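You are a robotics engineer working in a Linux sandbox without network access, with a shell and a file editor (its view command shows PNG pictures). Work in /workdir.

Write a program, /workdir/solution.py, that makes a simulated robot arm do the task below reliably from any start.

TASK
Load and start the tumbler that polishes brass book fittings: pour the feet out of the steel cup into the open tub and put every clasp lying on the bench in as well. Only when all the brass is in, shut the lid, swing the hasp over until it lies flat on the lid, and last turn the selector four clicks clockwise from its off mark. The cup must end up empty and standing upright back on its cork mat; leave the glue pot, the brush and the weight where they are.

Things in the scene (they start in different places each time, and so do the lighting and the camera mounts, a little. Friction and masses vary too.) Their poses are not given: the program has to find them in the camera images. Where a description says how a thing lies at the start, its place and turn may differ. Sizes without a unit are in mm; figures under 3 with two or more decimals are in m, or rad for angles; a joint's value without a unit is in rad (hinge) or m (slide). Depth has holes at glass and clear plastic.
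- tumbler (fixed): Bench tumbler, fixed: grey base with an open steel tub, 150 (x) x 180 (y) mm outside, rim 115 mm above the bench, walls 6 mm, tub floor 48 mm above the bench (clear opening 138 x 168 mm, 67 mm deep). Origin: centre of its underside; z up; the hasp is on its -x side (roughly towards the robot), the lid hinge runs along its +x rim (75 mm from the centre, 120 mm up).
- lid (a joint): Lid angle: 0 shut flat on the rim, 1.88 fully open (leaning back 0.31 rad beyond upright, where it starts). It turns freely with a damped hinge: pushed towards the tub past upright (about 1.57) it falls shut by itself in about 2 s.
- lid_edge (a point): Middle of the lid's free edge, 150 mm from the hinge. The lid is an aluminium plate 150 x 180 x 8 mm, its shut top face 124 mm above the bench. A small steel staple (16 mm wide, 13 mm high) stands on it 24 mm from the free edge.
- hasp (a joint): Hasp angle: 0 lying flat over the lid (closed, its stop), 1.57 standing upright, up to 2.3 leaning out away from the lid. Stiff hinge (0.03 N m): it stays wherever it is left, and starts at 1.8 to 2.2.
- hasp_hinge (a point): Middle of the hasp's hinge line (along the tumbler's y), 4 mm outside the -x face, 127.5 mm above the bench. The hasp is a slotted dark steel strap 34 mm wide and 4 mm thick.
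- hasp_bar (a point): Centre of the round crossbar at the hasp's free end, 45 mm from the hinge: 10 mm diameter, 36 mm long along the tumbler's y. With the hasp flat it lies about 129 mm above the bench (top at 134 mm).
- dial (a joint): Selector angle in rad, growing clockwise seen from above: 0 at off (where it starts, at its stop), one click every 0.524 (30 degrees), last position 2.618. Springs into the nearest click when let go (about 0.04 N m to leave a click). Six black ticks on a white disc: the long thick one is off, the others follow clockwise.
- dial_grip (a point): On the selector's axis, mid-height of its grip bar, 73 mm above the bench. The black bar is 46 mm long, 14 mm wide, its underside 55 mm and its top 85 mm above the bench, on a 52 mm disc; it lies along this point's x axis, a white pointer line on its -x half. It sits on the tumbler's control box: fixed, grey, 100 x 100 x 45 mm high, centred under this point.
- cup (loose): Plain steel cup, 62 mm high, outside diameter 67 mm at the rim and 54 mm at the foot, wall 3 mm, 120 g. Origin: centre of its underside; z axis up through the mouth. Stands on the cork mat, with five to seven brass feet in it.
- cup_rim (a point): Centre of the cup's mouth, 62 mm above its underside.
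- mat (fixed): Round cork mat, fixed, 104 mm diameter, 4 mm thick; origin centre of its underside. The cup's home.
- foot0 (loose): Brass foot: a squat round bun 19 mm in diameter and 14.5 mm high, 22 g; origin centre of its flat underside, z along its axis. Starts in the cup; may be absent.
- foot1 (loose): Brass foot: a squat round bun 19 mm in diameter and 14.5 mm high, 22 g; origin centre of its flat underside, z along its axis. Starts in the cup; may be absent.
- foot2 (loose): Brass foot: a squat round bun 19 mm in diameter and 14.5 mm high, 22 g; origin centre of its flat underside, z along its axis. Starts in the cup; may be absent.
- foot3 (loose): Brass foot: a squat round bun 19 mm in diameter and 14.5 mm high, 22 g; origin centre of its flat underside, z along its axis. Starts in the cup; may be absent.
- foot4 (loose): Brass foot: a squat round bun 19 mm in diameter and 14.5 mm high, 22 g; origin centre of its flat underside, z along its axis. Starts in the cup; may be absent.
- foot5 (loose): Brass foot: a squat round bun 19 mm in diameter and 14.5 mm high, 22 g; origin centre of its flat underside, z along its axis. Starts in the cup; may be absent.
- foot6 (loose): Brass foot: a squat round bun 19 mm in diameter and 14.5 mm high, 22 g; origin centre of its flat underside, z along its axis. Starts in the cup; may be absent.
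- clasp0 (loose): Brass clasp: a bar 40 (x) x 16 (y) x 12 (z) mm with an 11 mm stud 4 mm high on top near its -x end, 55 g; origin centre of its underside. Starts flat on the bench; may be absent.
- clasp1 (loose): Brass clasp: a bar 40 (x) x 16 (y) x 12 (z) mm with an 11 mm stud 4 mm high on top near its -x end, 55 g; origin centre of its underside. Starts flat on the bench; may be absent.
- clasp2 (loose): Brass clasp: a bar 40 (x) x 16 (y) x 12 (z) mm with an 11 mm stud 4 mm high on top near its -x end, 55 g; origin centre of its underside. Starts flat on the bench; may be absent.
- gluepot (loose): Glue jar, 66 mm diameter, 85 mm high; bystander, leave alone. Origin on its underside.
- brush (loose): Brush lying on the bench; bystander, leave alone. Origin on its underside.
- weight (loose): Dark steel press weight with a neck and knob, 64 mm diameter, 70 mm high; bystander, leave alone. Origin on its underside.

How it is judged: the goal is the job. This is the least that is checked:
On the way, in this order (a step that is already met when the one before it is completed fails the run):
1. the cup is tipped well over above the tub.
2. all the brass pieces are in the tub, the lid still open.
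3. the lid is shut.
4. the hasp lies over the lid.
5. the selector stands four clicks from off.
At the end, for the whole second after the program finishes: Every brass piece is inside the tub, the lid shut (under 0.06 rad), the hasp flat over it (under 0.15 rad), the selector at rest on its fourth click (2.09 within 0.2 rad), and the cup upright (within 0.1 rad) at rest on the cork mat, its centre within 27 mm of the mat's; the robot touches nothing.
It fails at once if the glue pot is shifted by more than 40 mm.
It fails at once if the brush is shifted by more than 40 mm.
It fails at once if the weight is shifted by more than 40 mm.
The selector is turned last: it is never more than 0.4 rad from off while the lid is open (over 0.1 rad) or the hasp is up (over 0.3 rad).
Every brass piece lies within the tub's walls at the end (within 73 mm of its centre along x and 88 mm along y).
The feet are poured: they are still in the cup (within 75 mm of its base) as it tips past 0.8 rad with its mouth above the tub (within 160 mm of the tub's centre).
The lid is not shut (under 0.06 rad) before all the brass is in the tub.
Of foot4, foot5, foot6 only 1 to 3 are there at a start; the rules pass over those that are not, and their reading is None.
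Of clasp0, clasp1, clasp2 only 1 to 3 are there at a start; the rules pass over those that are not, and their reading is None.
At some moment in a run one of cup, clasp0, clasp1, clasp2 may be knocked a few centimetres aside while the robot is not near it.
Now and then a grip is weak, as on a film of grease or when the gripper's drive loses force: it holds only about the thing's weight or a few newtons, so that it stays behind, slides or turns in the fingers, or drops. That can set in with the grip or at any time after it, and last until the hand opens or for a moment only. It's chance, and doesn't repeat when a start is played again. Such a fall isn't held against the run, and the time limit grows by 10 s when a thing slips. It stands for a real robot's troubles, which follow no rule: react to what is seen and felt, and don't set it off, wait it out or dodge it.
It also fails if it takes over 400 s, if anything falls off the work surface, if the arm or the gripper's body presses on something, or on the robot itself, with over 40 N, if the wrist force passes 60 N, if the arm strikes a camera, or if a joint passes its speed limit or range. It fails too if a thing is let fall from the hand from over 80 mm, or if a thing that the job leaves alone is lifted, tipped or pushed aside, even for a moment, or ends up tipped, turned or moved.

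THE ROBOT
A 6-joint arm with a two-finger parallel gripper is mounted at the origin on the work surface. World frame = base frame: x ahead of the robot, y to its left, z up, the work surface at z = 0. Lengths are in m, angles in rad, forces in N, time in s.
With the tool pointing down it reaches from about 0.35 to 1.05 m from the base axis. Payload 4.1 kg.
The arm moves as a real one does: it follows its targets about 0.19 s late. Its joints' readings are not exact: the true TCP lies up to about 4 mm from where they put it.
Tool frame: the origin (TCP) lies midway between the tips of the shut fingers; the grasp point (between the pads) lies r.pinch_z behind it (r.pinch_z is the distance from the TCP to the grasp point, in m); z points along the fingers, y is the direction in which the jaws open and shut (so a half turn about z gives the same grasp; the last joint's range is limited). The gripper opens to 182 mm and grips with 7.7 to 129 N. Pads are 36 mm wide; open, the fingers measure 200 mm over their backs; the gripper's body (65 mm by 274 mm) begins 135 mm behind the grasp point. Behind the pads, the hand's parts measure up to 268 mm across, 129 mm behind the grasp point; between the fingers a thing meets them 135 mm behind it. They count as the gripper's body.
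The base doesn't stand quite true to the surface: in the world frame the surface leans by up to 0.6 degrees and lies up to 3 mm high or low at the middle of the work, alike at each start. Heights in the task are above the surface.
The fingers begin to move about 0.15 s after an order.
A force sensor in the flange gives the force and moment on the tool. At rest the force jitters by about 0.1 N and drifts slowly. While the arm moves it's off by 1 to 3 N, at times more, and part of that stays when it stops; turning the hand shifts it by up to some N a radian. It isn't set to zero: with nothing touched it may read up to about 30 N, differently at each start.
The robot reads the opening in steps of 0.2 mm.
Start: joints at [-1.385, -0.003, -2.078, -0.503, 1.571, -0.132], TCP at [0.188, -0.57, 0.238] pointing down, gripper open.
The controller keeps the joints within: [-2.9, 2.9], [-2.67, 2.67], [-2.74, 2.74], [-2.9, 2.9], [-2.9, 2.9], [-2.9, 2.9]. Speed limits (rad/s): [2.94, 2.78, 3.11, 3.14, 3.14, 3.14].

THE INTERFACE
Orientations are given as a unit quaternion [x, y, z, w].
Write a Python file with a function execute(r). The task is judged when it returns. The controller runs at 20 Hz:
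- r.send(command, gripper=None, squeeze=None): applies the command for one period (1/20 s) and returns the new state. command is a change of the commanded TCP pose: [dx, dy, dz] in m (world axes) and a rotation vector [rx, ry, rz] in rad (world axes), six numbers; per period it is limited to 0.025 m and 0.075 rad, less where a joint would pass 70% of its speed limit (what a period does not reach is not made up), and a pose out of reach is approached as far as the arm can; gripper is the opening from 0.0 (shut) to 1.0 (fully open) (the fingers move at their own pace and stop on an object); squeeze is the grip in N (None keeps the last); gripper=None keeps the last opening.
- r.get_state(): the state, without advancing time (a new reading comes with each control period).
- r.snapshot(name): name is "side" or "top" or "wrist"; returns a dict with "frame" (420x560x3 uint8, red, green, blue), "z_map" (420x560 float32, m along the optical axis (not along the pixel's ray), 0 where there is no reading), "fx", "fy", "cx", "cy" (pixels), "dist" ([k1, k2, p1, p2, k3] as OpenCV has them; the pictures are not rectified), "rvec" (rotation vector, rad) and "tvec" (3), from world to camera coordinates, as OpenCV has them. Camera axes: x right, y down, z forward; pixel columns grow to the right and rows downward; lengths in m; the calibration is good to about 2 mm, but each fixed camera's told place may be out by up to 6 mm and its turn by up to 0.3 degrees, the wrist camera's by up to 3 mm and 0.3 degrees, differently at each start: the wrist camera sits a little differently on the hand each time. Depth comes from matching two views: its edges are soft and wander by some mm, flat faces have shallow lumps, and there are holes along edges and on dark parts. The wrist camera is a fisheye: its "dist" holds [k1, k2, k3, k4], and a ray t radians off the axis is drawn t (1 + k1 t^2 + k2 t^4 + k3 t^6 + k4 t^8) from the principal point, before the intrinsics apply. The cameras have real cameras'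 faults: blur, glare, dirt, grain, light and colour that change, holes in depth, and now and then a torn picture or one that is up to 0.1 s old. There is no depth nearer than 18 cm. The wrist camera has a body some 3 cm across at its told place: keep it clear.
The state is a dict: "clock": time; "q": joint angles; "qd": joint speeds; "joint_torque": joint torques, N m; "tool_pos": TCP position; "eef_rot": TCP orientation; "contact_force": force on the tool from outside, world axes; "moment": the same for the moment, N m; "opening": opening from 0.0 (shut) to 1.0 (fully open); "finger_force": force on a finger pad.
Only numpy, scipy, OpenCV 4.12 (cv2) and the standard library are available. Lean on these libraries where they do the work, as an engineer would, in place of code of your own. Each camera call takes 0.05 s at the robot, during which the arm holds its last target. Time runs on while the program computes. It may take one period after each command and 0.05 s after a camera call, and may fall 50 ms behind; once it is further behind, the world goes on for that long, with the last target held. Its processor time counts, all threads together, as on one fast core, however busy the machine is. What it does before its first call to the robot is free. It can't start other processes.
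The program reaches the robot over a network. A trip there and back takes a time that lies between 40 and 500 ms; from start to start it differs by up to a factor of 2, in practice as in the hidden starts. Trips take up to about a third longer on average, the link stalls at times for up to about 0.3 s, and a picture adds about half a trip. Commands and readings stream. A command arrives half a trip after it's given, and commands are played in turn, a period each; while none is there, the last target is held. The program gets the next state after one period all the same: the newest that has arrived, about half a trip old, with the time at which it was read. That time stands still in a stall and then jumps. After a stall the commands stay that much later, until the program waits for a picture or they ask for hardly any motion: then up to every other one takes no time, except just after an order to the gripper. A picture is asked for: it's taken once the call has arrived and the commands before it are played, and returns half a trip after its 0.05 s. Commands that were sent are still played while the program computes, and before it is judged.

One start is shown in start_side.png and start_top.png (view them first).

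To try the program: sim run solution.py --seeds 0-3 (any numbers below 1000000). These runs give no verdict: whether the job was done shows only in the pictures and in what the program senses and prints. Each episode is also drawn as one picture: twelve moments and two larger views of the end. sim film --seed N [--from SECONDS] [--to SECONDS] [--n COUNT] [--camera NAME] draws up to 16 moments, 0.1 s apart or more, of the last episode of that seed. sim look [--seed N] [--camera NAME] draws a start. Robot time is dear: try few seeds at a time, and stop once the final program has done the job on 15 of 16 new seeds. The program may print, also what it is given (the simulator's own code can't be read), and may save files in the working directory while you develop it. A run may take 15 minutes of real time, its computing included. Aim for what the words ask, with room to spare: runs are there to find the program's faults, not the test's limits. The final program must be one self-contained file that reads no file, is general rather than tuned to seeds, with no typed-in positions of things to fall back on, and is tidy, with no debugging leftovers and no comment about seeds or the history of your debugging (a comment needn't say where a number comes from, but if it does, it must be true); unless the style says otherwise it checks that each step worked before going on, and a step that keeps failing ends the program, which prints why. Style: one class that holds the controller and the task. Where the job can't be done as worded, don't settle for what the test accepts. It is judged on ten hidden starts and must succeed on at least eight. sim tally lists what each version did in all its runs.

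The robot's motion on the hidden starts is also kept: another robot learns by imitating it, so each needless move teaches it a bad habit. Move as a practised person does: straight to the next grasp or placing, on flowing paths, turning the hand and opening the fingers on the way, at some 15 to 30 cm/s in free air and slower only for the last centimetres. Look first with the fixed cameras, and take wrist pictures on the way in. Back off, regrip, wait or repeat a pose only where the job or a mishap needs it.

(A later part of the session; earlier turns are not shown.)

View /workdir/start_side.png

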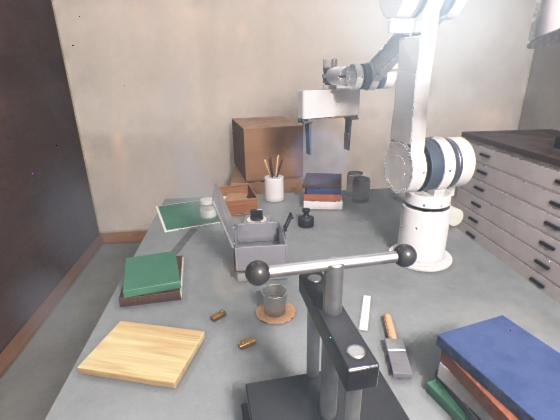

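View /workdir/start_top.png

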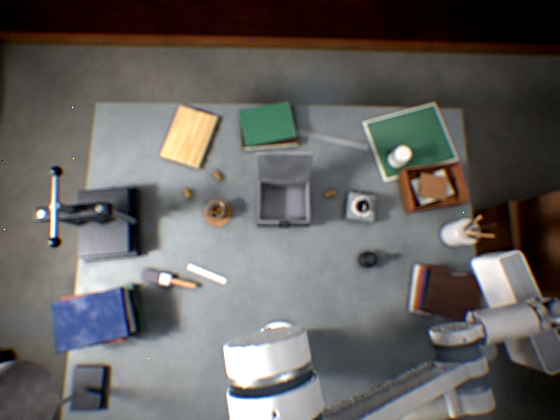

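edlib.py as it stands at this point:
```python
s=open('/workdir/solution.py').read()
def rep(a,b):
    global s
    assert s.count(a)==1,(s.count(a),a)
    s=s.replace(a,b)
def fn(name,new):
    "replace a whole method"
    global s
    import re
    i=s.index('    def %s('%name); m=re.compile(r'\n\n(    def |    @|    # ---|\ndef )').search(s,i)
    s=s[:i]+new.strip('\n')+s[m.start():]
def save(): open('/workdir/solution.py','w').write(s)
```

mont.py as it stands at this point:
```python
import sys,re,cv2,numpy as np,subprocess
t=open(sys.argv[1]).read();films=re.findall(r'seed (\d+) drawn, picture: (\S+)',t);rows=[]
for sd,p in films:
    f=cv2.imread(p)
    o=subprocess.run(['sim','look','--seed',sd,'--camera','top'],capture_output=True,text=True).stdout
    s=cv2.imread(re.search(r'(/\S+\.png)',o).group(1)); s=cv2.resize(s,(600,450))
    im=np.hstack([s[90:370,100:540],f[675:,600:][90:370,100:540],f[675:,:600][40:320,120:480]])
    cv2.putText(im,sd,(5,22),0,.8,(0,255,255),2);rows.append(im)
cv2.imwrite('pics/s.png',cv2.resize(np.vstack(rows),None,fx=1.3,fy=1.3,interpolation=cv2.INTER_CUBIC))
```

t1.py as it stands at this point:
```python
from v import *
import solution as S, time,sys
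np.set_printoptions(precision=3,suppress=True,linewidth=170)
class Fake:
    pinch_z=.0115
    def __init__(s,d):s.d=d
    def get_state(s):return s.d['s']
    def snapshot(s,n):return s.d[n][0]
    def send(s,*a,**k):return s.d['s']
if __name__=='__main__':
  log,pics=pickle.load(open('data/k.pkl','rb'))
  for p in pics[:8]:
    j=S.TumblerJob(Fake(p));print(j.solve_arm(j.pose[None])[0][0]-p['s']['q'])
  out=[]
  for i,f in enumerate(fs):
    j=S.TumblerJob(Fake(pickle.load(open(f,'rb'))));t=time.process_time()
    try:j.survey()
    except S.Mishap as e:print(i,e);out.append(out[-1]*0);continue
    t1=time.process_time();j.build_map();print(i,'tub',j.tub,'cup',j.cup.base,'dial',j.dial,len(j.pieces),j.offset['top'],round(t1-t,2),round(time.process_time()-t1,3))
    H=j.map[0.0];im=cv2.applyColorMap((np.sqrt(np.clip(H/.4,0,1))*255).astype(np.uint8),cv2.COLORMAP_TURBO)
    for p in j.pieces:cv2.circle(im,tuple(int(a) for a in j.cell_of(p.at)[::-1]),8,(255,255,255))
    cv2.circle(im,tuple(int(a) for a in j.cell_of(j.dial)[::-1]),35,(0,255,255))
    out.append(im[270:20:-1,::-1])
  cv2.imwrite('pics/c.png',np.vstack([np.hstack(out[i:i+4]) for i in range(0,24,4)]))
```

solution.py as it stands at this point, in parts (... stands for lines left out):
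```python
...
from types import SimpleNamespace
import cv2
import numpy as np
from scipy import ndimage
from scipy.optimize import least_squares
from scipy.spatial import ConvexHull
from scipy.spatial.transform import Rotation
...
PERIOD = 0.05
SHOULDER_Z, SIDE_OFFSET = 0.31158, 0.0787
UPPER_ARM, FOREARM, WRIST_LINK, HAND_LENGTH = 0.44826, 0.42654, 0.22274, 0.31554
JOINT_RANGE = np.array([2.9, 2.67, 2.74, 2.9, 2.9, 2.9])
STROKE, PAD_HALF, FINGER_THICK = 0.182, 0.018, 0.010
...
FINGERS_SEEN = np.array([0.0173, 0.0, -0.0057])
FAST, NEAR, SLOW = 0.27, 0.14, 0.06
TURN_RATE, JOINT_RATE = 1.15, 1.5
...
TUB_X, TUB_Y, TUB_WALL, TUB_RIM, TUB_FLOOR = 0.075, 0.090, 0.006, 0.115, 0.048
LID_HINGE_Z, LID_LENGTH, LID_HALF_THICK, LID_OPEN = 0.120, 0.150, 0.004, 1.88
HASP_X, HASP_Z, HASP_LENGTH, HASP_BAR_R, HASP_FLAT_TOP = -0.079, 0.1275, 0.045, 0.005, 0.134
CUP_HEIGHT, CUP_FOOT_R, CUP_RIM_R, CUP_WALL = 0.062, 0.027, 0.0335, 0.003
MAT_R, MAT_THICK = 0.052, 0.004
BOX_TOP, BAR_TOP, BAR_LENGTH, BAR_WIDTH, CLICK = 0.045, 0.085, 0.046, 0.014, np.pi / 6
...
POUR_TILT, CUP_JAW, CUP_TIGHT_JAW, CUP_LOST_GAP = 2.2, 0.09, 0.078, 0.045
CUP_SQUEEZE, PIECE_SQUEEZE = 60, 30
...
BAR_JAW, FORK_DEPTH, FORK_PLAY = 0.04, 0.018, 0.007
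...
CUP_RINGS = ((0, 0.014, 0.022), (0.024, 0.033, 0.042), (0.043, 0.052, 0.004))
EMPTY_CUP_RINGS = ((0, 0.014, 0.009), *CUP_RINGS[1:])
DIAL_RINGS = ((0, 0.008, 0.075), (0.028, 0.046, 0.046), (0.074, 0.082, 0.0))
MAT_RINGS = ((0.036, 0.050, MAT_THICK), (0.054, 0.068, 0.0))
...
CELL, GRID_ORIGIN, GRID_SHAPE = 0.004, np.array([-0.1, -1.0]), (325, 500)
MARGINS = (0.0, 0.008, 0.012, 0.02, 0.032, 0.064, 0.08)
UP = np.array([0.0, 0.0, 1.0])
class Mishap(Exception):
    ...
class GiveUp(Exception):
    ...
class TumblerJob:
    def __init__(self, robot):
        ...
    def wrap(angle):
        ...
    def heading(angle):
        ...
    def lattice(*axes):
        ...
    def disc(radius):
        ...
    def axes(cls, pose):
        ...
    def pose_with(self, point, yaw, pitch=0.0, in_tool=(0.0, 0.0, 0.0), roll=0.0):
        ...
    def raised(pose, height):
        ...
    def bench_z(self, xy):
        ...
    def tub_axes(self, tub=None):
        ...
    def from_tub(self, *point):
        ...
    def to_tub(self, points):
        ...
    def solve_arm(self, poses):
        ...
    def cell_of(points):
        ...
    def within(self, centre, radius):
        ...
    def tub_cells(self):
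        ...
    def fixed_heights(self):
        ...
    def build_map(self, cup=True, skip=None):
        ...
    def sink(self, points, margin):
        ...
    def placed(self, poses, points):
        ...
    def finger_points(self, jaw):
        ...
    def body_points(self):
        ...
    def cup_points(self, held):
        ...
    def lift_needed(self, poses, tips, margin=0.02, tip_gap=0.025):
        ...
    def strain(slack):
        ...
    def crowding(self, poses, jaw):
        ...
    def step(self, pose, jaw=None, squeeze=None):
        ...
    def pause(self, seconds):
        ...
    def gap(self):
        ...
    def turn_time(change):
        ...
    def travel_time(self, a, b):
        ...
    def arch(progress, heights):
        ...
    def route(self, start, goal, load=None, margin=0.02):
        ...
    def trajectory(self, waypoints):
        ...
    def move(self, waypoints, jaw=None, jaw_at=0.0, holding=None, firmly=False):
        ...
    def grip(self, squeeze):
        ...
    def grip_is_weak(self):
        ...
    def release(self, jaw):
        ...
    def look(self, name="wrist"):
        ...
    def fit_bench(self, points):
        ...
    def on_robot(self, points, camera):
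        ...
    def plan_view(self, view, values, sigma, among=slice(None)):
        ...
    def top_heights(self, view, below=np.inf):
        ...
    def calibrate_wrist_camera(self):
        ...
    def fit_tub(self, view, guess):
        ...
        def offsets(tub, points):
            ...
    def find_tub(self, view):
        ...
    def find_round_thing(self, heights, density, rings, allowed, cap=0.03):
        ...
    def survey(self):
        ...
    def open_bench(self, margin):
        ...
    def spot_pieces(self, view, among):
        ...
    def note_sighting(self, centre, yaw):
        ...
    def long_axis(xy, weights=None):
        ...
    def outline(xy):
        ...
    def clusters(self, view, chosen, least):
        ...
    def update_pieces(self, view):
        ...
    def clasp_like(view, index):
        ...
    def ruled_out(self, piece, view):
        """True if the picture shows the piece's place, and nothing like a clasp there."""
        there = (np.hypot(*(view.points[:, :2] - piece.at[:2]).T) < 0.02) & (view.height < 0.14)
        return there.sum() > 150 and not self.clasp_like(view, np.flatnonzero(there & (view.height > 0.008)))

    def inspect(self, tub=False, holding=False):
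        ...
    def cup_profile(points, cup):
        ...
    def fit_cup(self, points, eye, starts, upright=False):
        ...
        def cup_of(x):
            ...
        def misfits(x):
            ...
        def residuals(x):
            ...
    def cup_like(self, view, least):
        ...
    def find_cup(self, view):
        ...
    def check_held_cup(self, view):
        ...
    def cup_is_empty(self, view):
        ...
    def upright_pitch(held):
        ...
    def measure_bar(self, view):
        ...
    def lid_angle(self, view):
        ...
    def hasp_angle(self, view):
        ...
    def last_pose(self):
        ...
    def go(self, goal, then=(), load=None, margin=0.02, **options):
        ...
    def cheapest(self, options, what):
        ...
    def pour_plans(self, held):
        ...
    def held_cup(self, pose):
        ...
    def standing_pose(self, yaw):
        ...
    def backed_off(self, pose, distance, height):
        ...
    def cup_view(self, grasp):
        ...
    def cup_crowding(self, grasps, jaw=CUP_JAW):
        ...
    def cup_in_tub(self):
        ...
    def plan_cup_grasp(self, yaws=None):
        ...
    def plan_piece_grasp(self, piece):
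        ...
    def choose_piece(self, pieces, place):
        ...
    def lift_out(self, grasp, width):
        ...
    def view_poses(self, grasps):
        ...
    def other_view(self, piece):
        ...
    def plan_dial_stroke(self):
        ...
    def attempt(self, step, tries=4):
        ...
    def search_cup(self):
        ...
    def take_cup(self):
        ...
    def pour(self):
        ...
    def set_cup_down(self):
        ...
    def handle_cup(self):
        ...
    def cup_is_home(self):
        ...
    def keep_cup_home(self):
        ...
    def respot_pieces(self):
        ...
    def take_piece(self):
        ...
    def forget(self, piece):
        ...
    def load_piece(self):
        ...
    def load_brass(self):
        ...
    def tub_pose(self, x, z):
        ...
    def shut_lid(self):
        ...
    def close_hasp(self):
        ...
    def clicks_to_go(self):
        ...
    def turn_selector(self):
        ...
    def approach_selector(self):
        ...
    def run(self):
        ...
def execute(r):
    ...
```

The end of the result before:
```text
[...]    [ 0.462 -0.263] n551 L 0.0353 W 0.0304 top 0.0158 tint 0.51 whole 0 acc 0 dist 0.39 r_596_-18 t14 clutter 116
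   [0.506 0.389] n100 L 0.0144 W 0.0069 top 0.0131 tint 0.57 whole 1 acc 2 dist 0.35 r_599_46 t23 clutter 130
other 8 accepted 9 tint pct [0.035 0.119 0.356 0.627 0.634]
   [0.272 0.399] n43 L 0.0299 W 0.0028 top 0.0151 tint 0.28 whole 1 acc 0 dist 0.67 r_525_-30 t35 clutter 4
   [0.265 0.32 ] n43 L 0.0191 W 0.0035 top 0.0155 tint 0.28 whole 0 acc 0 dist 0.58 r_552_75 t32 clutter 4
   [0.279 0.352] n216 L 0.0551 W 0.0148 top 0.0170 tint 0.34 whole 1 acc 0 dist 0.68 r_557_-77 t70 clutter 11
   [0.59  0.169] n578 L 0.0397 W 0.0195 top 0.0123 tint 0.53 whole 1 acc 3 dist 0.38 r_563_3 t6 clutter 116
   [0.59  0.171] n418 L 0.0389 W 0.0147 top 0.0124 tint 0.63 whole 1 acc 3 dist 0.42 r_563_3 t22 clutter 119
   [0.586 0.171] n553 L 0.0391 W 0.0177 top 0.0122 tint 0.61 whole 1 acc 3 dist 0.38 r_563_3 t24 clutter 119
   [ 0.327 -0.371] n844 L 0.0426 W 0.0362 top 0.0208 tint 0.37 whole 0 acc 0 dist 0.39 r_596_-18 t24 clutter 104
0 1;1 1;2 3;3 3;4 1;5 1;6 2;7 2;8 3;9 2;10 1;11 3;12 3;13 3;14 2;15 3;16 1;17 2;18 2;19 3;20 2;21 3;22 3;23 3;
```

```bash
cd /workdir && cat > e.py <<'EOF'
from edlib import *
rep('''        return there.sum() > 150 and not self.clasp_like(view, np.flatnonzero(there & (view.height > 0.008)))
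''','''        shown = there.sum() > 80 or all(other is not piece for other in self.pieces)
        return shown and not self.clasp_like(view, np.flatnonzero(there & (view.height > 0.008)))
''')
save()
EOF
python3 e.py; awk 'length>120' solution.py; cp solution.py final5.py; sim run solution.py --seeds 405,400,500,501 > o1.txt 2>&1; grep -v "drawn\|printed:" o1.txt | cut -c1-200; sim tally | tail -1; python3 mont.py o1.txt
```

View /workdir/pics/s.png

```text
seed 405: ran (50.36 s, 1.39 s of it while the program computed)
  peaks (forces smoothed over 0.04 s; joint_speed as a share of its limit): {'wrist_N': 6.82, 'joint_speed': 0.48}
    done at 48.9 s: cup emptied, 1 piece(s) loaded from the bench
seed 400: ran (52.15 s, 1.43 s of it while the program computed)
  peaks (forces smoothed over 0.04 s; joint_speed as a share of its limit): {'wrist_N': 7.11, 'joint_speed': 0.48}
    done at 50.7 s: cup emptied, 2 piece(s) loaded from the bench
seed 500: ran (64.15 s, 1.61 s of it while the program computed)
  peaks (forces smoothed over 0.04 s; joint_speed as a share of its limit): {'wrist_N': 7.22, 'joint_speed': 0.47}
    done at 62.7 s: cup emptied, 3 piece(s) loaded from the bench
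seed 501: ran (51.29 s, 1.28 s of it while the program computed)
  peaks (forces smoothed over 0.04 s; joint_speed as a share of its limit): {'wrist_N': 8.47, 'joint_speed': 0.47}
    done at 49.9 s: cup emptied, 1 piece(s) loaded from the bench
4 run
version 35, solution.py as it stands: 4 runs, on seeds 400,405,500-501; peak wrist force 8 N, highest fall 55 mm, largest shift of a thing to be left alone 0 mm
```

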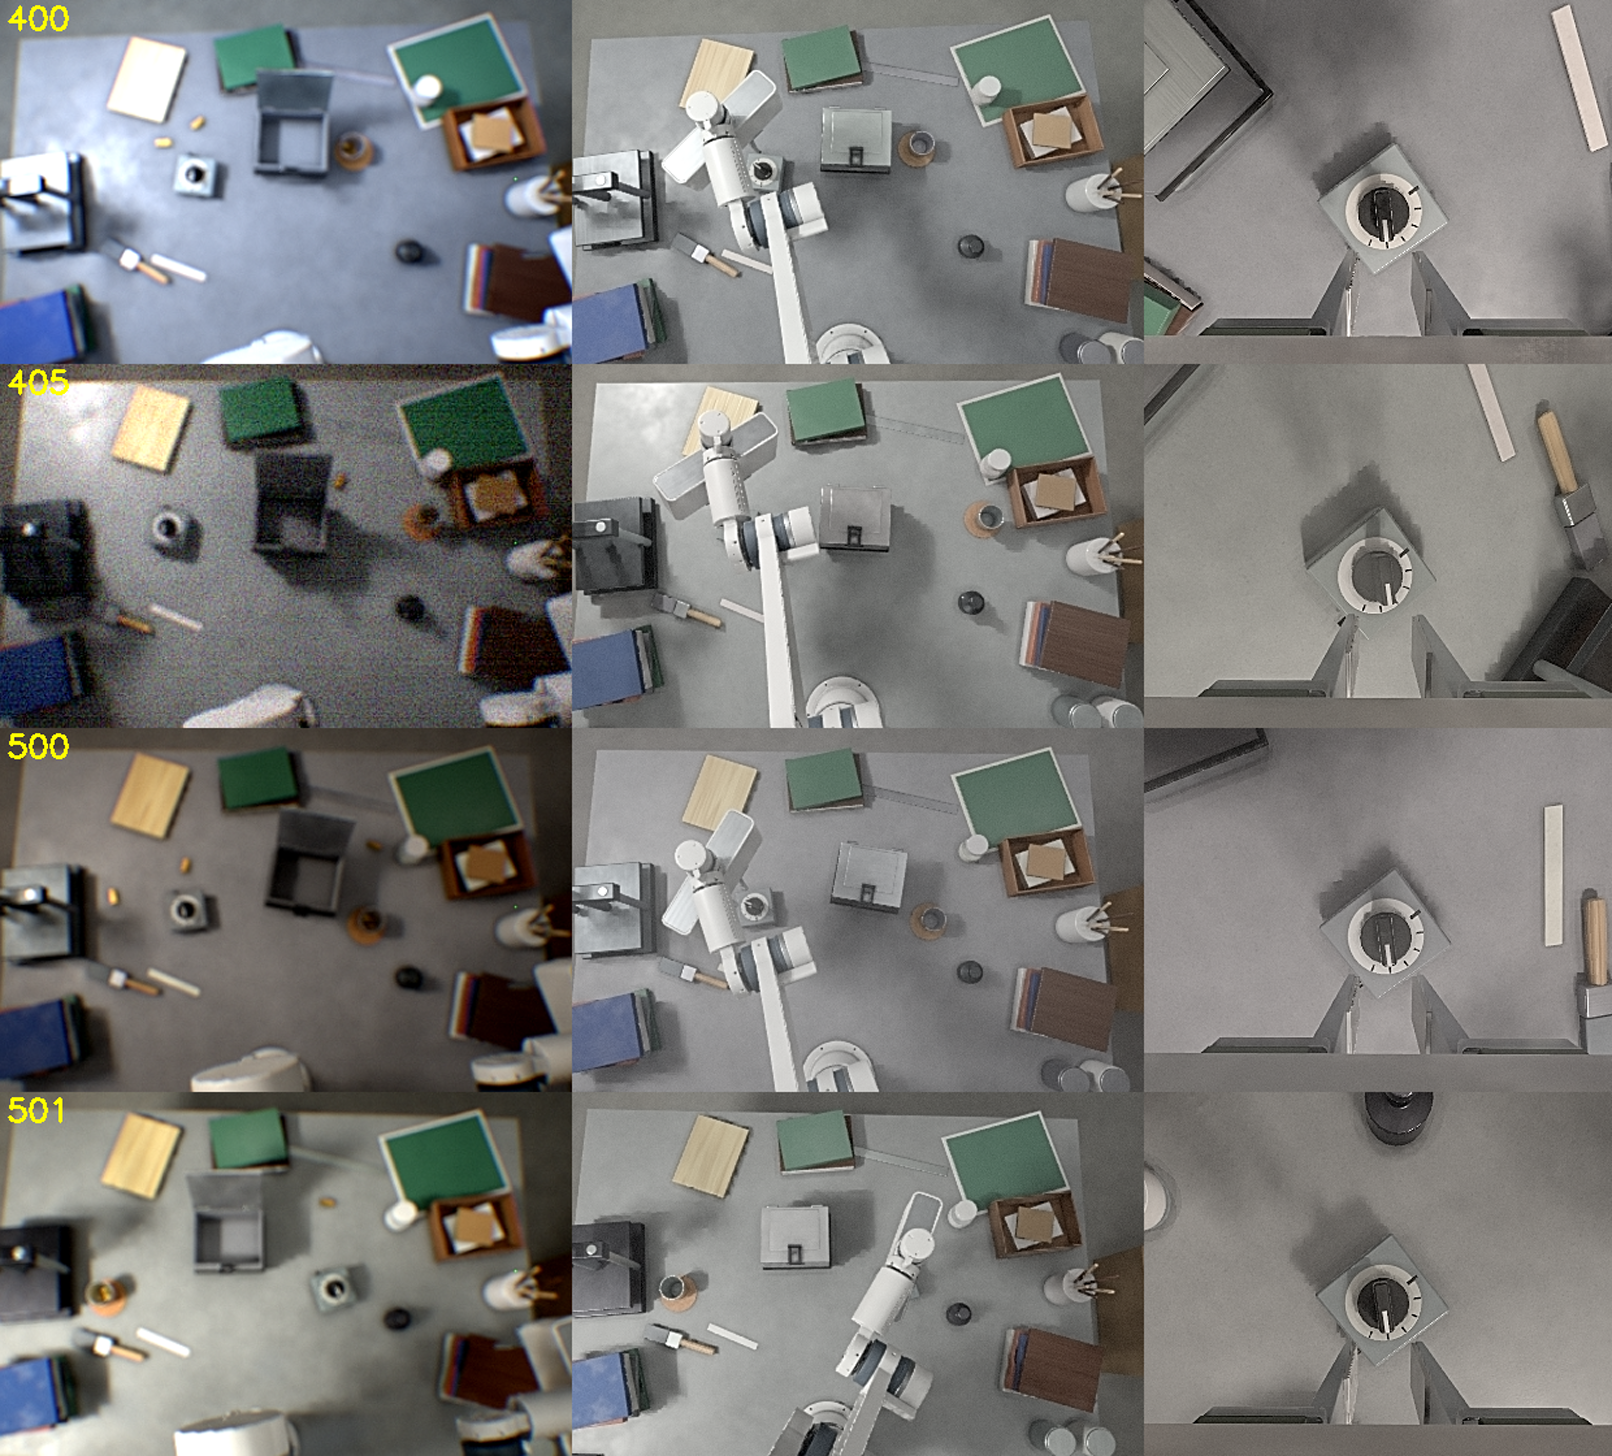

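```bash
cd /workdir && cat > t20.py <<'EOF'
from t1 import *
for f in fs[:24]:
    j=S.TumblerJob(Fake(pickle.load(open(f,'rb'))));j.survey()
    for p in j.pieces:
        j.pose=j.plan_piece_grasp(p)[1]
        try:v=j.other_view(p);print('%.2f'%v[2],end=' ')
        except S.Mishap:print('NONE',end=' ')
EOF
OMP_NUM_THREADS=1 python3 t20.py; echo; sim run solution.py --seeds 502-506 > o2.txt 2>&1; grep -v "drawn\|printed:" o2.txt | cut -c1-200; sim tally | tail -1; python3 mont.py o2.txt
```

View /workdir/pics/s.png

```text
0.08 0.07 0.08 0.08 0.08 0.07 0.07 0.07 0.07 0.07 0.08 0.08 0.07 0.07 0.08 0.07 0.08 0.09 0.07 0.07 0.07 0.07 0.07 0.08 0.07 0.08 0.07 0.08 0.08 0.08 0.08 0.08 0.08 0.07 0.07 0.07 0.07 0.07 0.07 0.07 0.07 0.09 0.07 0.07 0.07 0.08 0.08 0.08 0.08 0.08 0.08 0.07 0.08 
seed 502: ran (72.09 s, 1.71 s of it while the program computed)
  peaks (forces smoothed over 0.04 s; joint_speed as a share of its limit): {'wrist_N': 8.25, 'joint_speed': 0.48}
    done at 70.7 s: cup emptied, 3 piece(s) loaded from the bench
seed 503: ran (57.83 s, 1.38 s of it while the program computed)
  peaks (forces smoothed over 0.04 s; joint_speed as a share of its limit): {'wrist_N': 8.2, 'joint_speed': 0.48}
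    done at 56.4 s: cup emptied, 2 piece(s) loaded from the bench
seed 504: ran (64.8 s, 1.54 s of it while the program computed)
  peaks (forces smoothed over 0.04 s; joint_speed as a share of its limit): {'wrist_N': 10.43, 'joint_speed': 0.48}
    53.8 s: the cup is not seen on the middle of its mat
    done at 63.4 s: cup emptied, 2 piece(s) loaded from the bench
seed 505: ran (48.88 s, 1.49 s of it while the program computed)
  peaks (forces smoothed over 0.04 s; joint_speed as a share of its limit): {'wrist_N': 7.6, 'joint_speed': 0.47}
    done at 47.4 s: cup emptied, 1 piece(s) loaded from the bench
seed 506: ran (49.56 s, 1.22 s of it while the program computed)
  peaks (forces smoothed over 0.04 s; joint_speed as a share of its limit): {'wrist_N': 7.31, 'joint_speed': 0.47}
    done at 48.1 s: cup emptied, 1 piece(s) loaded from the bench
5 run
version 35, solution.py as it stands: 9 runs, on seeds 400,405,500-506; peak wrist force 10 N, highest fall 55 mm, largest shift of a thing to be left alone 0 mm
```

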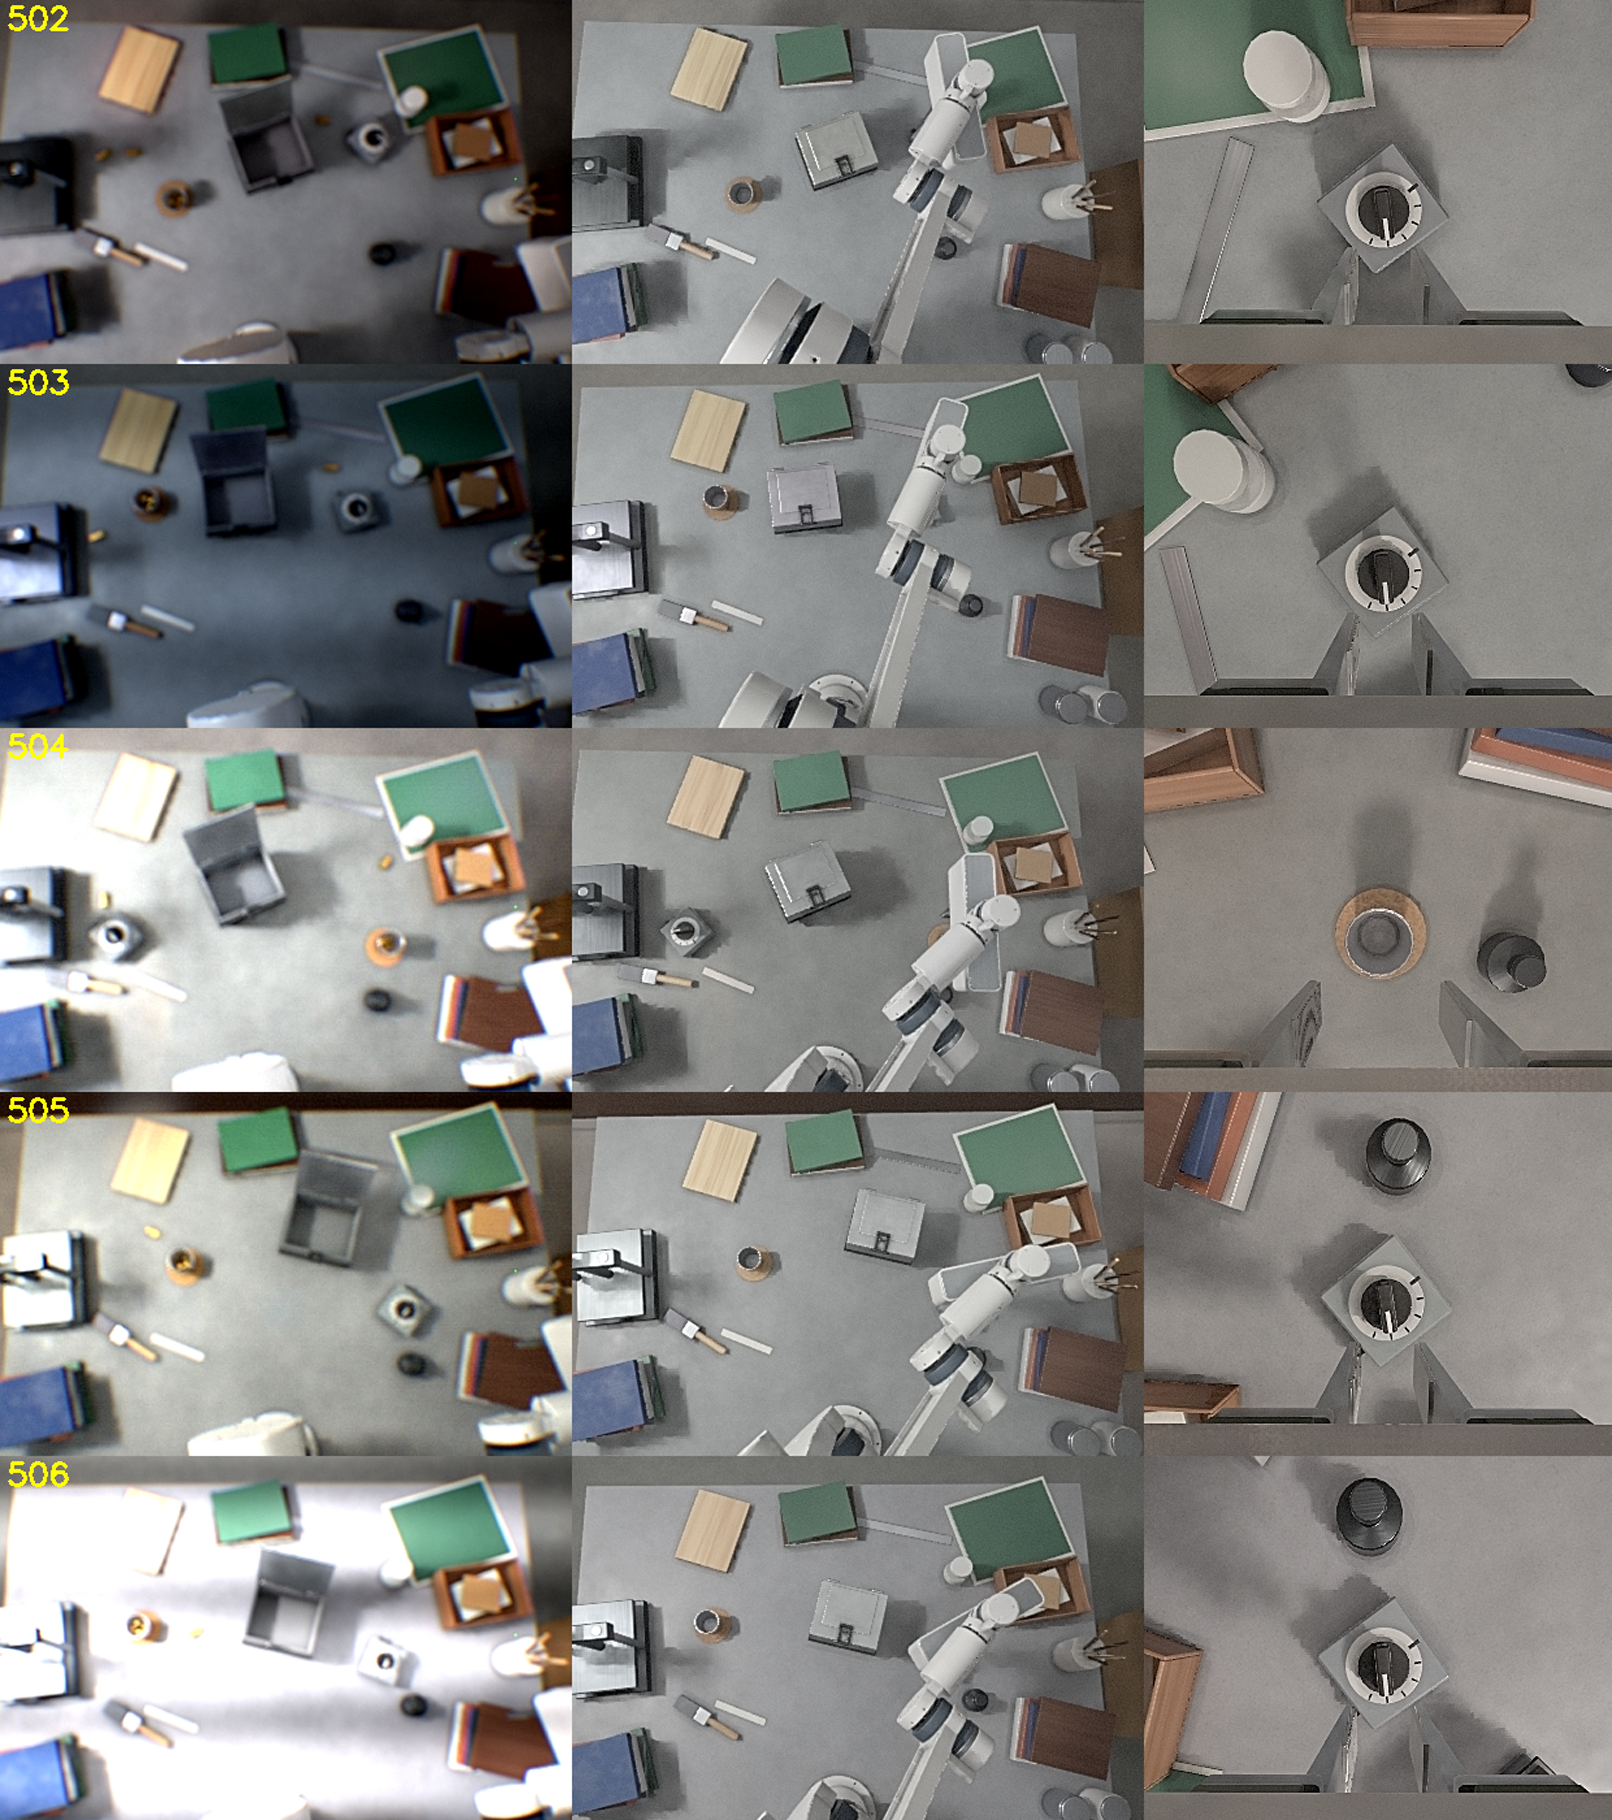

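```bash
cd /workdir && sim run solution.py --seeds 507-511 > o3.txt 2>&1; grep -v "drawn\|printed:" o3.txt | cut -c1-200; sim tally | tail -1; python3 mont.py o3.txt
```

View /workdir/pics/s.png

```text
seed 507: ran (56.02 s, 1.46 s of it while the program computed)
  peaks (forces smoothed over 0.04 s; joint_speed as a share of its limit): {'wrist_N': 7.33, 'joint_speed': 0.48}
    done at 54.5 s: cup emptied, 2 piece(s) loaded from the bench
seed 508: ran (47.74 s, 1.3 s of it while the program computed)
  peaks (forces smoothed over 0.04 s; joint_speed as a share of its limit): {'wrist_N': 9.06, 'joint_speed': 0.48}
    done at 46.3 s: cup emptied, 1 piece(s) loaded from the bench
seed 509: ran (56.38 s, 1.48 s of it while the program computed)
  peaks (forces smoothed over 0.04 s; joint_speed as a share of its limit): {'wrist_N': 7.08, 'joint_speed': 0.47}
    done at 54.9 s: cup emptied, 2 piece(s) loaded from the bench
seed 510: ran (55.18 s, 1.49 s of it while the program computed)
  peaks (forces smoothed over 0.04 s; joint_speed as a share of its limit): {'wrist_N': 8.01, 'joint_speed': 0.47}
    done at 53.7 s: cup emptied, 2 piece(s) loaded from the bench
seed 511: ran (66.74 s, 1.57 s of it while the program computed)
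  peaks (forces smoothed over 0.04 s; joint_speed as a share of its limit): {'wrist_N': 7.25, 'joint_speed': 0.48}
    done at 65.2 s: cup emptied, 3 piece(s) loaded from the bench
5 run
version 35, solution.py as it stands: 14 runs, on seeds 400,405,500-511; peak wrist force 10 N, highest fall 61 mm, largest shift of a thing to be left alone 0 mm
```

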